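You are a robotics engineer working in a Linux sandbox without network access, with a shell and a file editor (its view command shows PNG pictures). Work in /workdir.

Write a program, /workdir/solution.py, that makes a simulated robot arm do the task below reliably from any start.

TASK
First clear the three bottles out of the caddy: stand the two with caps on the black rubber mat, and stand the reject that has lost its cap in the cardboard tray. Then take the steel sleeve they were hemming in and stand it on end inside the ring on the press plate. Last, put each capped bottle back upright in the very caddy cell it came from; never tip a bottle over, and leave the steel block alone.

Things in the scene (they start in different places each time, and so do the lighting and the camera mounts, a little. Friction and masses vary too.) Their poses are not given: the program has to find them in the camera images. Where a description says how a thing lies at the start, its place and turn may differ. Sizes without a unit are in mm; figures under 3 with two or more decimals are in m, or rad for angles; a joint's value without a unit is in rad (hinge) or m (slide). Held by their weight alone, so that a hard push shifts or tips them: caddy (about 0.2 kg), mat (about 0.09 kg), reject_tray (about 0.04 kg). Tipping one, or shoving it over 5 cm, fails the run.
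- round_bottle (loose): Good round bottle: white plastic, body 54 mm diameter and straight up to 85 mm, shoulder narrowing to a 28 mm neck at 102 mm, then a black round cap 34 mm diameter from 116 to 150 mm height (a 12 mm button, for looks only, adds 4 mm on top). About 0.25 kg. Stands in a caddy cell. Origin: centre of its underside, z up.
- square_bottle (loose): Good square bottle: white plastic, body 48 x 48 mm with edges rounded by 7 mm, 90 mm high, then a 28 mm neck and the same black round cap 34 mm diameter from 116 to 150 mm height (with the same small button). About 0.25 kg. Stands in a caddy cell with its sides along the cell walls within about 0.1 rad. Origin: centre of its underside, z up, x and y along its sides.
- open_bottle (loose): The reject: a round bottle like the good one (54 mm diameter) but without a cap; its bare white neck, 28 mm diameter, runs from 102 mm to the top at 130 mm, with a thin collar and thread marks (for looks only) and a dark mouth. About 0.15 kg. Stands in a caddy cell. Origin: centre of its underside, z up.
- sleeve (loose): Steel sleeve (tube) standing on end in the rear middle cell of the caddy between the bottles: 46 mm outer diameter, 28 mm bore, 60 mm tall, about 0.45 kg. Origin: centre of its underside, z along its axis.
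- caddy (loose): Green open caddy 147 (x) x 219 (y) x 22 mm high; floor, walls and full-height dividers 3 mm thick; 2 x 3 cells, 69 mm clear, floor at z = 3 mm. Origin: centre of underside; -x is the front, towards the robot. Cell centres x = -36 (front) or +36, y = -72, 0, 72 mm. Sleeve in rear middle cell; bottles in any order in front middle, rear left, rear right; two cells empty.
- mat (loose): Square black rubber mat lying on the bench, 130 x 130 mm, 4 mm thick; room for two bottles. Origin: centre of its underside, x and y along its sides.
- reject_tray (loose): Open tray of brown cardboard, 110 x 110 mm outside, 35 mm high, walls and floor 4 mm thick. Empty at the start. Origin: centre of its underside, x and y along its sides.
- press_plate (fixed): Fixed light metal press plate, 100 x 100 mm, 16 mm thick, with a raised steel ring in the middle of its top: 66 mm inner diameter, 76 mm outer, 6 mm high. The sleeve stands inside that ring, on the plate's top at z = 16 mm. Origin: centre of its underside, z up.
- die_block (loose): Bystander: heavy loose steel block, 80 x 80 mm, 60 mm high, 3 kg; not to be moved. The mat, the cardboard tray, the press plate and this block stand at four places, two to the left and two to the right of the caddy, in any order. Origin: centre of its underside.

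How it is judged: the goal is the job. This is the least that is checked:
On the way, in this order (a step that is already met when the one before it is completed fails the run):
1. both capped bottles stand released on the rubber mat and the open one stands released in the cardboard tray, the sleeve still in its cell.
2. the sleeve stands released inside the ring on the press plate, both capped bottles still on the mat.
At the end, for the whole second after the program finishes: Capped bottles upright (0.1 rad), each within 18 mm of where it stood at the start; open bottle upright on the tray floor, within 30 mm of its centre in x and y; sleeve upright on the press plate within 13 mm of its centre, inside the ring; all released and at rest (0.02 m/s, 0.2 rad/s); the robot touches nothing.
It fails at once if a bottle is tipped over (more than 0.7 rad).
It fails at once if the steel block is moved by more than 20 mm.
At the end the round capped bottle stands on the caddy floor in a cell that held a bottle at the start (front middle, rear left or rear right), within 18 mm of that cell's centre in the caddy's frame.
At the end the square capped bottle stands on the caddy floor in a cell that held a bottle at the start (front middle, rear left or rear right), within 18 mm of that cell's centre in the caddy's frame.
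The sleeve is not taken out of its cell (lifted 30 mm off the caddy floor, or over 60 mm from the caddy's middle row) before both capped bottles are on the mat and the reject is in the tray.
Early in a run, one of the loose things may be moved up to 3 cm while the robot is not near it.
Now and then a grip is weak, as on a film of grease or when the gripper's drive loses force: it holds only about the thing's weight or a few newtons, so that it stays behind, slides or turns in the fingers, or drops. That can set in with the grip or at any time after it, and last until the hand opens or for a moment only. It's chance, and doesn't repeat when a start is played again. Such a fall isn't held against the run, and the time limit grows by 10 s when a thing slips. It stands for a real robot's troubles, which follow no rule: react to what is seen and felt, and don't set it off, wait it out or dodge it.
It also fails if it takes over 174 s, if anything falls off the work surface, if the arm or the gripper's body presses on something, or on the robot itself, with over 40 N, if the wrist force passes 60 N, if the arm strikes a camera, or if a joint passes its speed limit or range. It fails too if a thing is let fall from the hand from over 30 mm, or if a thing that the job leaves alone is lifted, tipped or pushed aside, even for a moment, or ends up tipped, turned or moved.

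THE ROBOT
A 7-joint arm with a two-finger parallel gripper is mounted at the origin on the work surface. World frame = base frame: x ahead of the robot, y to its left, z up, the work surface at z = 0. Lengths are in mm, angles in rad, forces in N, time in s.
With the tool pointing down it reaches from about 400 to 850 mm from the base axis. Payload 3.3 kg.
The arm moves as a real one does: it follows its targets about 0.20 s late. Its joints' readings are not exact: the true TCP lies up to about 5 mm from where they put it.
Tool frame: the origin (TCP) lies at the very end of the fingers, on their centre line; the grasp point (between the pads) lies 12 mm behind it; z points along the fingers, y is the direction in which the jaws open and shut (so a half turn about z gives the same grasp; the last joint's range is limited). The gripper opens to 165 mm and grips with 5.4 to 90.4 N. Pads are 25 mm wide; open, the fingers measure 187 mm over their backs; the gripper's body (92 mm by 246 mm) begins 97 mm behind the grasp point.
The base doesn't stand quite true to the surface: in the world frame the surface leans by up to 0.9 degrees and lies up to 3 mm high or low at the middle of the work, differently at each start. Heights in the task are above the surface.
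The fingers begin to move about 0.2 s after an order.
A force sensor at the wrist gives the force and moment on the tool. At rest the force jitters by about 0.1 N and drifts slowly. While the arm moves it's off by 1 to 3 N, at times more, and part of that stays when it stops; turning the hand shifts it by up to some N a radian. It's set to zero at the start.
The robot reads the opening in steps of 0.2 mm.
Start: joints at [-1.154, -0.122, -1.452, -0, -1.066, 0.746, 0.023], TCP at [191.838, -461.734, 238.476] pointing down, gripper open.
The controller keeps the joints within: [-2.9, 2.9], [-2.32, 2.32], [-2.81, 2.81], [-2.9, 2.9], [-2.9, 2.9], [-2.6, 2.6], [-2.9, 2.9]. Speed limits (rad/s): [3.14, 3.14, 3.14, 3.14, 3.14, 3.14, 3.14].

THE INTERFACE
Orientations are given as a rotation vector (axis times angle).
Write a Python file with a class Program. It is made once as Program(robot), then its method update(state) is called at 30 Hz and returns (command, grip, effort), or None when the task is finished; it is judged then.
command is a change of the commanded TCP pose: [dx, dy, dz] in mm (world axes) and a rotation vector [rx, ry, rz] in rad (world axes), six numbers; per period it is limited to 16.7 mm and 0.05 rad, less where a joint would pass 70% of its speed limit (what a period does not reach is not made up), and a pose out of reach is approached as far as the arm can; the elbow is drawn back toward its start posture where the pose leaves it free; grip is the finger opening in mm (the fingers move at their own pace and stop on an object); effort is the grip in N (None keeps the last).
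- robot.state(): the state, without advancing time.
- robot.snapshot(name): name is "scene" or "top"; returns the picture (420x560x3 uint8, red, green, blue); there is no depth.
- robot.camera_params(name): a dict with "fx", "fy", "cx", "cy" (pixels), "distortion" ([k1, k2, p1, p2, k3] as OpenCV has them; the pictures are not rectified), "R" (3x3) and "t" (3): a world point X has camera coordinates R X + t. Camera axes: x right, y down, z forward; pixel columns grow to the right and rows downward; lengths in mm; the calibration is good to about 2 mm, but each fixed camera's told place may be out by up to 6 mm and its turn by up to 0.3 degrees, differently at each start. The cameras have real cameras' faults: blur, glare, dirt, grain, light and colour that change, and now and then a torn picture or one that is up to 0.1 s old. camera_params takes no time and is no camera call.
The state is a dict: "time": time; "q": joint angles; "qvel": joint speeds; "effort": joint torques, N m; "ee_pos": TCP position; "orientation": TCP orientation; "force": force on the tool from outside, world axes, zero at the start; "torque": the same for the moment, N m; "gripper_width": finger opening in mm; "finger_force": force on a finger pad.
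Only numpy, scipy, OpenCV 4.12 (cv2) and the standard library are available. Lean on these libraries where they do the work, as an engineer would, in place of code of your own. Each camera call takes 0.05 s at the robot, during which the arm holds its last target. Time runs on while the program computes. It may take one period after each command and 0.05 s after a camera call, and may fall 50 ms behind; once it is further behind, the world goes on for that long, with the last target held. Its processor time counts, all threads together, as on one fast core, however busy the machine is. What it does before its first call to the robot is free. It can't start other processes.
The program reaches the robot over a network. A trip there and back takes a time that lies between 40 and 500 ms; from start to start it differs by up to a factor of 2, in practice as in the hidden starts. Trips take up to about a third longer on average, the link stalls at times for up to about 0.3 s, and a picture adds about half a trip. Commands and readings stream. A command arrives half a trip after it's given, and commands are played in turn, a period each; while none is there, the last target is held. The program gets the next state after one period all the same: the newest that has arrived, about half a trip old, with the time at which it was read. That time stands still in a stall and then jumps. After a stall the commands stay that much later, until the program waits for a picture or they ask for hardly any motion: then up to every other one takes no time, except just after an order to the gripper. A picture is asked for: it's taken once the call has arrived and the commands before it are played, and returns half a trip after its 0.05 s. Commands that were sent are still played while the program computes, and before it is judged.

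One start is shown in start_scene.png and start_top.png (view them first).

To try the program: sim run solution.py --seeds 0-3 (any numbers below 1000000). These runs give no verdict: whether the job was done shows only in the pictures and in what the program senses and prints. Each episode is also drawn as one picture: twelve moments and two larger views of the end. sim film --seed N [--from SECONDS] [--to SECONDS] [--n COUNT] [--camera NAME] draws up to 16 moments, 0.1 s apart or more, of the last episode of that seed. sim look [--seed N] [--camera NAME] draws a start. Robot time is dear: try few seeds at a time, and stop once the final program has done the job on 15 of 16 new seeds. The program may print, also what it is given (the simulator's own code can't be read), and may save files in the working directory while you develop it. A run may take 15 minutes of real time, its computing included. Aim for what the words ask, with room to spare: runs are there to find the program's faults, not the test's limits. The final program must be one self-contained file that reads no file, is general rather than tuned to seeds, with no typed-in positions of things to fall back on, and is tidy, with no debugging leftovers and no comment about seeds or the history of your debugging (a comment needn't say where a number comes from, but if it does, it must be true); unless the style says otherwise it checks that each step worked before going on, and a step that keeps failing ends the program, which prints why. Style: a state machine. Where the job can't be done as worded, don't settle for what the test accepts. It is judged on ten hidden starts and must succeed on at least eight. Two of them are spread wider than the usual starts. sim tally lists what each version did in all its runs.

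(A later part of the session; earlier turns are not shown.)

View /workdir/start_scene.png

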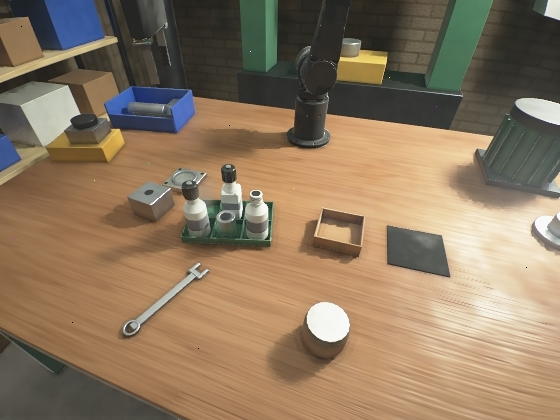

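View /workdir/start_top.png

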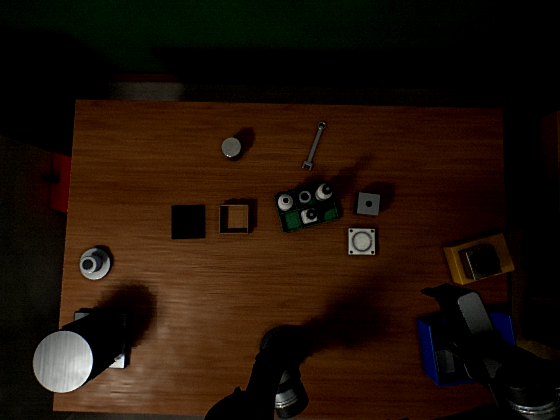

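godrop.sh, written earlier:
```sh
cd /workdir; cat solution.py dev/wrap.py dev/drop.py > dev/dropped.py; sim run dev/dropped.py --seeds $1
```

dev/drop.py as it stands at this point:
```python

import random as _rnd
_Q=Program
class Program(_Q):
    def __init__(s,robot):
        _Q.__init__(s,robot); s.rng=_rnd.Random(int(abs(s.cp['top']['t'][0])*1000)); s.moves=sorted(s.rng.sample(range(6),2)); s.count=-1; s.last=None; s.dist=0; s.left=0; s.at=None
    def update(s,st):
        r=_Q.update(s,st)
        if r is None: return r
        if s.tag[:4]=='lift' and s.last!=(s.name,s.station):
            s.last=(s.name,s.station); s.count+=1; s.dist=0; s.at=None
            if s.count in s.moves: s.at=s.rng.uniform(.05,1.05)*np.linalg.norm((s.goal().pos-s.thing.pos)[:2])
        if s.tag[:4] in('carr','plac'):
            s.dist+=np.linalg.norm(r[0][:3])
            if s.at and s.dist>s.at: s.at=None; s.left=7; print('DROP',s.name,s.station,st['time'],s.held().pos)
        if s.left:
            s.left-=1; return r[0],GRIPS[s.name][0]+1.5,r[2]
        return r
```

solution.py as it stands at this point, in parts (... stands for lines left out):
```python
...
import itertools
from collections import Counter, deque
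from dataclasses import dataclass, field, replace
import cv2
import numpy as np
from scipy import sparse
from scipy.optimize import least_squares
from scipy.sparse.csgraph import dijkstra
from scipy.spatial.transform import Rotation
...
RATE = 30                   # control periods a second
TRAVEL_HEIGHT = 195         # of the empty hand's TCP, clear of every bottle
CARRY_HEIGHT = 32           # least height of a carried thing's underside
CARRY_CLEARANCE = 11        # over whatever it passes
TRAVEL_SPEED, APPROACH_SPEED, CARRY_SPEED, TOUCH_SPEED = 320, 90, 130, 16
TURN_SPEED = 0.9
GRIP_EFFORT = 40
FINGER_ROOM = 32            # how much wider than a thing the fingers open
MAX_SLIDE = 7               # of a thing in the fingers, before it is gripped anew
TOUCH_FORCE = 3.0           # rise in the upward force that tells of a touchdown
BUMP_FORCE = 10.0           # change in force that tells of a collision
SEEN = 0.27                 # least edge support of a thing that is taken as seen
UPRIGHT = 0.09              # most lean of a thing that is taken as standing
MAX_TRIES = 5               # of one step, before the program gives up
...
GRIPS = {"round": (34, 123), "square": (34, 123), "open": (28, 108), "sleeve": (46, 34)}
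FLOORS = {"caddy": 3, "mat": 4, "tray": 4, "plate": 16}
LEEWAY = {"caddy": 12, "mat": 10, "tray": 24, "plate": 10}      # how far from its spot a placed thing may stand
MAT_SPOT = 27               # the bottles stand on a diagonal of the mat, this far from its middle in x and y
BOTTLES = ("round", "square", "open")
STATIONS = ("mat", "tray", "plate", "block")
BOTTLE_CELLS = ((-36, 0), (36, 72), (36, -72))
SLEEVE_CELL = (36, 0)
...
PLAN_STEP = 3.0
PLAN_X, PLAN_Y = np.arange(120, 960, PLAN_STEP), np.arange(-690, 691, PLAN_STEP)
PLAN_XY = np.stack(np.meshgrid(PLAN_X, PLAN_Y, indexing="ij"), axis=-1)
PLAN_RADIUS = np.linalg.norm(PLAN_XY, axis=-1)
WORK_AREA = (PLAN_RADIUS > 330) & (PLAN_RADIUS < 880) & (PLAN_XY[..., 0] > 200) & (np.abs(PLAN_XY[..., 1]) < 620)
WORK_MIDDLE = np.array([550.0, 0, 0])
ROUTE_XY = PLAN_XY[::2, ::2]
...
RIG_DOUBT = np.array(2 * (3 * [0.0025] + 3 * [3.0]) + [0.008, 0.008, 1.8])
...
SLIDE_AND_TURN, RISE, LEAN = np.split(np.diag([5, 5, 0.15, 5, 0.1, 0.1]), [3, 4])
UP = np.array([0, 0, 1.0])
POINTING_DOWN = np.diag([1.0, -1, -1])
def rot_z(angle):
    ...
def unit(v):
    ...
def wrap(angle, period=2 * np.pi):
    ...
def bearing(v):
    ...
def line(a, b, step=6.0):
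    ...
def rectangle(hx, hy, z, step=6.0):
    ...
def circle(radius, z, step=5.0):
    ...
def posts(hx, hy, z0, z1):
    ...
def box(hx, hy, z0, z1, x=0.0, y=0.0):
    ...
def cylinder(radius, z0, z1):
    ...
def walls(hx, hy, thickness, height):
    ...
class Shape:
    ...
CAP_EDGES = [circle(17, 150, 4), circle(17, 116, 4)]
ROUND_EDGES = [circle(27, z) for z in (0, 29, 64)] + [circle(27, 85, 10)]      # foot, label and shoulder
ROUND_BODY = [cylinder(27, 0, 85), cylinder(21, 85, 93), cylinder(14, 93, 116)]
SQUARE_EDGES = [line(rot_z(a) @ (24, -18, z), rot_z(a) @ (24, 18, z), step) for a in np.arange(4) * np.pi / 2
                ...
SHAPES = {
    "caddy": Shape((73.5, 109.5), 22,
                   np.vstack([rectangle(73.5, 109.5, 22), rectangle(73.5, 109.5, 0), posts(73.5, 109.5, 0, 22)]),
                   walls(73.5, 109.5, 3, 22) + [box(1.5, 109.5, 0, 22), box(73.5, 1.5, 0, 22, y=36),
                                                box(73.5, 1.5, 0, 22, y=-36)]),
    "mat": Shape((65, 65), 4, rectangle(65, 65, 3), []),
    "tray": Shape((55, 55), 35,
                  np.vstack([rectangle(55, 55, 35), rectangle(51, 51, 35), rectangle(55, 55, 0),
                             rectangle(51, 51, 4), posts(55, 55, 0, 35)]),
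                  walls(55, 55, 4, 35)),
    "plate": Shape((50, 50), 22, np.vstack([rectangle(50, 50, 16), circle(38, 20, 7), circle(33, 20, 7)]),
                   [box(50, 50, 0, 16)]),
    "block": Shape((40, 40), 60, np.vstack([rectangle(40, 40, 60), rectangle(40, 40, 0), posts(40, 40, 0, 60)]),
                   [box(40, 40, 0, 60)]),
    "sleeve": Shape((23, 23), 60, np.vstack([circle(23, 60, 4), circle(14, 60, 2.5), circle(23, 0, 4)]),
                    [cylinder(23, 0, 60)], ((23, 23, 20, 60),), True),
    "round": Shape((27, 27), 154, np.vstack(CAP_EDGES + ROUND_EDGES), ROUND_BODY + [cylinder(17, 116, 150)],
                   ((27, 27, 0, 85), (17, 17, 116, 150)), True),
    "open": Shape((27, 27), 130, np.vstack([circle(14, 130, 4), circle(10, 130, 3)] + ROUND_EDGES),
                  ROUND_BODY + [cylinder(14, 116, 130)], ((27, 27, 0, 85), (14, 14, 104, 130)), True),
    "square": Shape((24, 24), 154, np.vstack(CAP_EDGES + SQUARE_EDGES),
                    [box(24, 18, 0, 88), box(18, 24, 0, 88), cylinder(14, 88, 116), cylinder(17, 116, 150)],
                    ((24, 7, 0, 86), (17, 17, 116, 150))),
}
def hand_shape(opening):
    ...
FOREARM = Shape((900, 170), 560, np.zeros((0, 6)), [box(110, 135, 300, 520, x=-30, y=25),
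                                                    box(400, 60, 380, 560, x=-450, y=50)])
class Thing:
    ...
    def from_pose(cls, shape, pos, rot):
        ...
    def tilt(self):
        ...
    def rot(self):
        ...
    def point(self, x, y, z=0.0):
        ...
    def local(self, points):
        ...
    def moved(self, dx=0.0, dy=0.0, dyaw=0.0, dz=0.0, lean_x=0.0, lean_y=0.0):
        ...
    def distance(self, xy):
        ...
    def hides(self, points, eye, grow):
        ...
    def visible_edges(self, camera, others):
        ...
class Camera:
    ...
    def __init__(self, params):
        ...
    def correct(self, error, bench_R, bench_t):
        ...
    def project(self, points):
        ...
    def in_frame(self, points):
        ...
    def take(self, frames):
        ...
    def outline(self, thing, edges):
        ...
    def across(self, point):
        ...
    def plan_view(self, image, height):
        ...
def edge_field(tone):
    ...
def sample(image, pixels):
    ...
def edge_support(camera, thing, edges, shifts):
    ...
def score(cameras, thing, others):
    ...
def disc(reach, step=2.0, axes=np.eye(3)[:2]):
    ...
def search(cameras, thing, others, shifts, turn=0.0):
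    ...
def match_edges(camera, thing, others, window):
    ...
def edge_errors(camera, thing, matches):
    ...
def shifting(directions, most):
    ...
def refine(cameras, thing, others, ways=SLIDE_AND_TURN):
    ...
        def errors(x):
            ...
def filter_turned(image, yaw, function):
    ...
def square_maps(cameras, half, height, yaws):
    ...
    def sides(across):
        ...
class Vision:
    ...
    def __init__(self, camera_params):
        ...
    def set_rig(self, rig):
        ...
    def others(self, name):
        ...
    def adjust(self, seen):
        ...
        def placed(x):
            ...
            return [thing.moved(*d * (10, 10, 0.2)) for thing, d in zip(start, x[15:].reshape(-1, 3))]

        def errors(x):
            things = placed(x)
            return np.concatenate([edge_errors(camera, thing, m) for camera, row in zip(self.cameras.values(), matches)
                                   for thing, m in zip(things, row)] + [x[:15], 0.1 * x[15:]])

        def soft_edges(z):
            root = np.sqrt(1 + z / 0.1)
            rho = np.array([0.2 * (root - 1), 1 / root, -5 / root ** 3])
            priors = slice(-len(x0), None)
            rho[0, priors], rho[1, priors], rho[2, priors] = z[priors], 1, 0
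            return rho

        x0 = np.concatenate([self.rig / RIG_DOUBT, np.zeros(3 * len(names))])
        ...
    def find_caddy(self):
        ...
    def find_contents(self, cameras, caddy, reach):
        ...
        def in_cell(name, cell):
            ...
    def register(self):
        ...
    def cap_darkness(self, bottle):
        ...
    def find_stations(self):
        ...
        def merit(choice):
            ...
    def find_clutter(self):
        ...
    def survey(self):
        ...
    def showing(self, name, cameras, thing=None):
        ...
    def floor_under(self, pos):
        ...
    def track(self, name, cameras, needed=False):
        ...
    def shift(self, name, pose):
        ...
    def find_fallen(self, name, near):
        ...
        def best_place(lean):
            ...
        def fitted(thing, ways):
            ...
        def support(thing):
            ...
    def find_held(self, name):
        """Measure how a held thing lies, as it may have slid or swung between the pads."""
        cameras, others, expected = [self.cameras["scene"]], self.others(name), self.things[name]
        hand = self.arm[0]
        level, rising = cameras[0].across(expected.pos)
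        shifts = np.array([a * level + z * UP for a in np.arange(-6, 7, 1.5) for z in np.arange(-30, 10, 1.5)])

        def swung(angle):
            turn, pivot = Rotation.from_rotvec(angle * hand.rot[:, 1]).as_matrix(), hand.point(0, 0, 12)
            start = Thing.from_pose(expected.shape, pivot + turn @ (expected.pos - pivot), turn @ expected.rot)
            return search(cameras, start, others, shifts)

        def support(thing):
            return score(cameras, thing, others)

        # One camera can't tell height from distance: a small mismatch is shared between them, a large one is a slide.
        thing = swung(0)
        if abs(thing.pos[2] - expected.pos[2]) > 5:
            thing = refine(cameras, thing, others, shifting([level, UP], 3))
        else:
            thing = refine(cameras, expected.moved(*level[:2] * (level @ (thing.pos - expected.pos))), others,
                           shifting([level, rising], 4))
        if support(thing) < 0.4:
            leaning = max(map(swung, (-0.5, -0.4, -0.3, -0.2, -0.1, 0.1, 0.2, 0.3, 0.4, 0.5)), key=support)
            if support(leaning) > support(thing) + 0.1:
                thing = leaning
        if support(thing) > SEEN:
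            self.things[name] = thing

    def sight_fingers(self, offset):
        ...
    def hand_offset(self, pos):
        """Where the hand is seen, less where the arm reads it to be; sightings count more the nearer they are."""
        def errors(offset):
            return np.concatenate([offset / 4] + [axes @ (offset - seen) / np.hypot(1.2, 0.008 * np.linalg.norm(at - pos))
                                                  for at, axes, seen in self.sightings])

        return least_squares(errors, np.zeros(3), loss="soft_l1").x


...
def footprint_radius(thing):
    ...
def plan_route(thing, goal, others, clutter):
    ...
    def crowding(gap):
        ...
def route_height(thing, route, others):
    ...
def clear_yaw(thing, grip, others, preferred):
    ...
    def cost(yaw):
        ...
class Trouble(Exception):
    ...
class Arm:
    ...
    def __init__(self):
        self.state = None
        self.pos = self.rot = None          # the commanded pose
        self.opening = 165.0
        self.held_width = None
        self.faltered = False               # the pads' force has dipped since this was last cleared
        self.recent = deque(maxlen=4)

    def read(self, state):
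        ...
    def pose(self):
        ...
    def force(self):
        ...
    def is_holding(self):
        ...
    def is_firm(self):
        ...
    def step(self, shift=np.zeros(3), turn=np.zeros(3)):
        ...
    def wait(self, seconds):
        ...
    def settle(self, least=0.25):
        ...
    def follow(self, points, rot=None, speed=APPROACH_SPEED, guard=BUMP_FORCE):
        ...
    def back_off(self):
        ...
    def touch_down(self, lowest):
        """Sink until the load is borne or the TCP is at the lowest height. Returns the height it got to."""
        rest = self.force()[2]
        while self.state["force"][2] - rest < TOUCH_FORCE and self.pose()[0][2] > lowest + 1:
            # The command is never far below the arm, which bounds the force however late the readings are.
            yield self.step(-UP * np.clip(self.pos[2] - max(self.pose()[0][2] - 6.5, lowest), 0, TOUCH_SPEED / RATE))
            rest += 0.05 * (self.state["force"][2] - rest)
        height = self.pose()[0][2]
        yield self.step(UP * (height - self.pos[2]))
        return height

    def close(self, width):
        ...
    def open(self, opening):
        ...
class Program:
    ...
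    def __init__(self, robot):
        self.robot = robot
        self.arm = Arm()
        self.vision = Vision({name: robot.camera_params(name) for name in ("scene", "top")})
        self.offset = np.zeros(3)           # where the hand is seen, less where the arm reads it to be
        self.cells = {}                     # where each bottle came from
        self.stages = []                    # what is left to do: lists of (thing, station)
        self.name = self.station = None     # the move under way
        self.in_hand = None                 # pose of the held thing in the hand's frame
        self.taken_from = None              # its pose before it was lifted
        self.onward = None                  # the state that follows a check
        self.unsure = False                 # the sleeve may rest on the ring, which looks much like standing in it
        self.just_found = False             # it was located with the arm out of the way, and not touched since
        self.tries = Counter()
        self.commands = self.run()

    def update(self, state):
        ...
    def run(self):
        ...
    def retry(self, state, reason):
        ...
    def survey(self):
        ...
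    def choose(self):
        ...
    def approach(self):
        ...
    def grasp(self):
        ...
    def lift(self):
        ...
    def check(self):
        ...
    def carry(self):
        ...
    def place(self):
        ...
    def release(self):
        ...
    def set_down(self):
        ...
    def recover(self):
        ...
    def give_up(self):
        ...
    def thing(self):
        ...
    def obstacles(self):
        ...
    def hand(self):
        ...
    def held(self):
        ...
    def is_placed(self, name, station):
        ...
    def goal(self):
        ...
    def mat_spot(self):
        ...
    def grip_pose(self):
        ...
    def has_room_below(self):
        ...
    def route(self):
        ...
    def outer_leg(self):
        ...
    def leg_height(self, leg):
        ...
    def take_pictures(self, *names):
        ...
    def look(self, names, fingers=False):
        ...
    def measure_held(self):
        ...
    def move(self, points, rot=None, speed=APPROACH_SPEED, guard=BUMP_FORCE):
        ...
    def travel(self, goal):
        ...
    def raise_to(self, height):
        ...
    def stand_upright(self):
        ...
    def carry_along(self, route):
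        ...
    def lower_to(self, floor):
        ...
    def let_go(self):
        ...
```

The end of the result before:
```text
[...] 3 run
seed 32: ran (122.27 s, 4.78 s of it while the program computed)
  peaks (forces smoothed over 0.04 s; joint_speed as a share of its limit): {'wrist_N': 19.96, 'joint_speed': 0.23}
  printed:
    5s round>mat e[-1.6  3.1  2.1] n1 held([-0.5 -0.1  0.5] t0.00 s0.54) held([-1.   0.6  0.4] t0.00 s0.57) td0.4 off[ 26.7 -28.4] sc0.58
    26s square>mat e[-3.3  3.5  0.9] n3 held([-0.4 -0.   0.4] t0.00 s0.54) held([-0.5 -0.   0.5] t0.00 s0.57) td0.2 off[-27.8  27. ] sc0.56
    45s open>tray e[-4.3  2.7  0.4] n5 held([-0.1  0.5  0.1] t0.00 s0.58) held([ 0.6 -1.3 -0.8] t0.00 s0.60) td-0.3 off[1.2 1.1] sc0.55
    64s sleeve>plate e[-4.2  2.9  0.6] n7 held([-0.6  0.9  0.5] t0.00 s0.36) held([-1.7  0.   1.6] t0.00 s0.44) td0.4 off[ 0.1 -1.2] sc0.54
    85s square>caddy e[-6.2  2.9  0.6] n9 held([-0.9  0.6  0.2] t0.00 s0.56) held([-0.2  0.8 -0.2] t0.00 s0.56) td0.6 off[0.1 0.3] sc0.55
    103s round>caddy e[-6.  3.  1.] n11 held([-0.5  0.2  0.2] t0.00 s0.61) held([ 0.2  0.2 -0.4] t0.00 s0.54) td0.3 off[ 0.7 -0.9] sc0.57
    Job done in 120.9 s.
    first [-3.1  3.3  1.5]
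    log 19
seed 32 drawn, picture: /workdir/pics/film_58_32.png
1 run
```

```bash
cd /workdir; python3 - <<'E'
s=open('solution.py').read()
def rep(a,b):
    global s
    assert a in s,a
    s=s.replace(a,b)
rep('''        while self.state["force"][2] - rest < TOUCH_FORCE and self.pose()[0][2] > lowest + 1:
''','''        for _ in range(15 * RATE):
            if self.state["force"][2] - rest > TOUCH_FORCE or self.pose()[0][2] < lowest + 1:
                break
''')
rep('np.arange(-30, 10, 1.5)','np.arange(-36, 10, 1.5)')
rep('''        def errors(offset):
            return np.concatenate([offset / 4] + [axes @ (offset - seen) / np.hypot(1.2, 0.008 * np.linalg.norm(at - pos))
                                                  for at, axes, seen in self.sightings])
''','''        def errors(offset):
            misses = [axes @ (offset - seen) / np.hypot(1.2, 0.008 * np.linalg.norm(place - pos))
                      for place, axes, seen in self.sightings]
            return np.concatenate([offset / 4] + misses)
''')
rep('''        def soft_edges(z):
''','''        def soft_edges(z):
            """A soft L1 loss on the edges and a plain square on the priors, with its two derivatives."""
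''')
rep('''        self.tries = Counter()
''','''        self.tries = Counter()              # failed steps of each move
''')
rep('''        self.held_width = None
        self.faltered''','''        self.held_width = None              # of the thing that should be between the pads
        self.faltered''')
open('solution.py','w').write(s)
d=open('dev/drop.py').read()
d=d.replace("s.at=s.rng.uniform(.05,1.05)*np.linalg.norm((s.goal().pos-s.thing.pos)[:2])","s.first=s.count==s.moves[0]; s.at=s.rng.uniform(110,150) if s.first else s.rng.uniform(25,60)")
d=d.replace("sorted(s.rng.sample(range(6),2))","[s.rng.choice([0,1]),s.rng.choice([2,3])]").replace("s.left=7","s.left=3 if s.first else 7")
open('dev/drop.py','w').write(d)
E
sh dev/godrop.sh 20-23
```

```text
seed 20: ran (146.12 s, 6.28 s of it while the program computed)
  peaks (forces smoothed over 0.04 s; joint_speed as a share of its limit): {'wrist_N': 15.21, 'joint_speed': 0.34}
  printed:
    5s open>tray e[-1.1 -0.9  3. ] n1 held([-0.6  0.2  0.5] t0.00 s0.55) held([-0.8  0.5  0.3] t0.00 s0.56) td-0.3 off[-0.2 -0.7] sc0.50
    DROP round mat 31.4333 [ 553.7 -261.3   33.1]
    31.9 s, round to mat: it slipped out of the fingers; trying again.
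    25s round>mat e[-2.7 -1.2  2.6] n3 held([-0.6  0.4  0.2] t0.00 s0.57) FOUND [ 509.8 -267.5    0. ] [0.0, 0.0] sc0.48
    41s round>mat e[-3.2 -0.9  2.2] n4 held([-0.9  0.7  0.3] t0.00 s0.61) held([-0.4  0.3  0.2] t0.00 s0.51) td0.4 off[ 25.  -26.7] sc0.52
    58s square>mat e[-2.7 -1.3  2.2] n5 held([ 0.3 -1.2  0.3] t0.00 s0.56) held([-1.9  1.6  1.1] t0.00 s0.51) td1.1 off[-29.6  26.7] sc0.53
    DROP sleeve plate 84.1167 [ 582.1 -104.9   33. ]
    87.6 s, sleeve to plate: the grip is poor (slid 30 mm, leans 0.00); trying again.
    77s sleeve>plate e[-3.1 -1.5  2. ] n7 held([-0.3  0.1  0.2] t0.00 s0.58) held([ -0.1  -1.1 -29.9] t0.00 s0.32) 93s sleeve>plate e[-4.7 -3.2 -0.1] n8 held([-0.3 -0.8  0.3] t0.00 s0.41) td-2.6 off[4.  0.8] sc0.59
    109s square>caddy e[-4.4 -1.5  1.2] n9 held([-0.3 -0.4  0.8] t0.00 s0.52) held([ 2.4 -1.1 -2. ] t0.00 s0.59) td-4.2 off[4.4 0.9] sc0.59
    129s round>caddy e[-4.5 -1.8  1.3] n10 held([-1.3  0.9  0.5] t0.00 s0.51) held([ 1.4 -1.4  0. ] t0.00 s0.52) td-2.5 off[4.3 2.2] sc0.50
    Job done in 144.6 s.
    SAG 12 (31.7333, 0.0, 'carr:ro') (84.7417, 4.445645748673996, 'carr:sl') 0.0
    first [-2.4 -1.8  2.5]
    log 23
seed 21: ran (38.03 s, 8.77 s of it while the program computed)
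  peaks (forces smoothed over 0.04 s; joint_speed as a share of its limit): {'wrist_N': 2.13, 'joint_speed': 0.19}
  printed:
    DROP open tray 13.9333 [504.6 -76.8  33.8]
    14.4 s, open to tray: it slipped out of the fingers; trying again.
    18.8 s, open to tray: it can't be found standing; trying again.
    7s open>tray e[-0.5 -0.7  1.2] n1 held([-0.4  0.1  0.4] t0.00 s0.56) FOUND [ 503.5 -129.4    0. ] [0.0, 0.0] sc-0.04
    22.9 s, open to tray: it can't be found standing; trying again.
     FOUND [ 503.5 -129.4    0. ] [0.0, 0.0] sc-0.03
    26.6 s, open to tray: it can't be found standing; trying again.
     FOUND [ 503.5 -129.4    0. ] [0.0, 0.0] sc-0.04
    30.1 s, open to tray: it can't be found standing; trying again.
     FOUND [ 503.5 -129.4    0. ] [0.0, 0.0] sc-0.04
    Giving up on open to tray: it can't be found standing.
     FOUND [ 503.5 -129.4    0. ] [0.0, 0.0] sc-0.04
    SAG 4 (14.2417, 2.171286977827549, 'carr:op') (14.3417, 0.0, 'carr:op') 0.0
    first [-1.7 -1.4  0.5]
    log 21
seed 22: ran (109.1 s, 7.93 s of it while the program computed)
  peaks (forces smoothed over 0.04 s; joint_speed as a share of its limit): {'wrist_N': 16.6, 'joint_speed': 0.28}
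  printed:
    6s square>mat e[-2.5 -0.1  3.8] n1 held([-0.6 -0.1  0.5] t0.00 s0.50) held([-0.5 -0.2  0.6] t0.00 s0.54) td1.4 off[ 26.3 -30.1] sc0.58
    DROP round mat 32.675 [644.1 -81.6  33.5]
    33.1 s, round to mat: it slipped out of the fingers; trying again.
    26s round>mat e[-5.9 -0.8  1.9] n3 held([-0.6  0.3  0.3] t0.00 s0.62) FOUND [ 622.7 -124.     0. ] [0.0, 0.0] sc0.60
    42s round>mat e[-7.7 -0.8  0.8] n4 held([-0.5  0.3  0.2] t0.00 s0.57) held([-0.9  0.4  0.5] t0.00 s0.54) td0.7 off[-27.4  27.5] sc0.53
    59s open>tray e[-7.3 -1.4  0.5] n6 held([-0.2 -0.3  0.2] t0.00 s0.51) held([ 0.  -0.7 -0.2] t0.00 s0.45) td-0.7 off[ 2.7 -1. ] sc0.46
    DROP sleeve plate 86.1583 [653.2  95.7  35.1]
    86.8 s, sleeve to plate: it slipped out of the fingers; trying again.
    91.5 s, sleeve to plate: it can't be found standing; trying again.
    79s sleeve>plate e[-7.2 -1.3  0.6] n8 held([-0.4  0.5  0.2] t0.00 s0.64) FOUND [624.3 165.6   3. ] [0.0, 0.0] sc0.12
    94.9 s, sleeve to plate: it can't be found standing; trying again.
     FOUND [624.3 165.6   3. ] [0.0, 0.0] sc0.13
    98.2 s, sleeve to plate: it can't be found standing; trying again.
     FOUND [624.3 165.6   3. ] [0.0, 0.0] sc0.13
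    101.7 s, sleeve to plate: it can't be found standing; trying again.
     FOUND [624.3 165.6   3. ] [0.0, 0.0] sc0.13
    Giving up on sleeve to plate: it can't be found standing.
     FOUND [624.3 165.6   3. ] [0.0, 0.0] sc0.13
    SAG 14 (32.975, 0.0, 'carr:ro') (86.7083, 0.0, 'carr:sl') 0.0
    first [-4.3 -0.5  3. ]
    log 22
seed 23: ran (36.83 s, 9.23 s of it while the program computed)
  peaks (forces smoothed over 0.04 s; joint_speed as a share of its limit): {'wrist_N': 3.15, 'joint_speed': 0.19}
  printed:
    DROP open tray 12.7083 [537.1  12.3  32.8]
    13.3 s, open to tray: it slipped out of the fingers; trying again.
    17.6 s, open to tray: it can't be found standing; trying again.
    6s open>tray e[-1.  -0.6  1.8] n1 held([-0.9  1.1  0.3] t0.00 s0.55) FOUND [550.9  60.8   0. ] [0.0, 0.0] sc0.07
    21.8 s, open to tray: it can't be found standing; trying again.
     FOUND [550.9  60.8   0. ] [0.0, 0.0] sc0.07
    25.3 s, open to tray: it can't be found standing; trying again.
     FOUND [550.9  60.8   0. ] [0.0, 0.0] sc0.07
    29.2 s, open to tray: it can't be found standing; trying again.
     FOUND [550.9  60.8   0. ] [0.0, 0.0] sc0.07
    Giving up on open to tray: it can't be found standing.
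     FOUND [550.9  60.8   0. ] [0.0, 0.0] sc0.07
    SAG 9 (13.0, 0.07202127948403358, 'carr:op') (13.275, 0.0, 'carr:op') 0.0
    first [-2.4 -1.4  1. ]
    log 20
seed 20 drawn, picture: /workdir/pics/film_62_20.png
seed 21 drawn, picture: /workdir/pics/film_62_21.png
seed 22 drawn, picture: /workdir/pics/film_62_22.png
seed 23 drawn, picture: /workdir/pics/film_62_23.png
4 run
```

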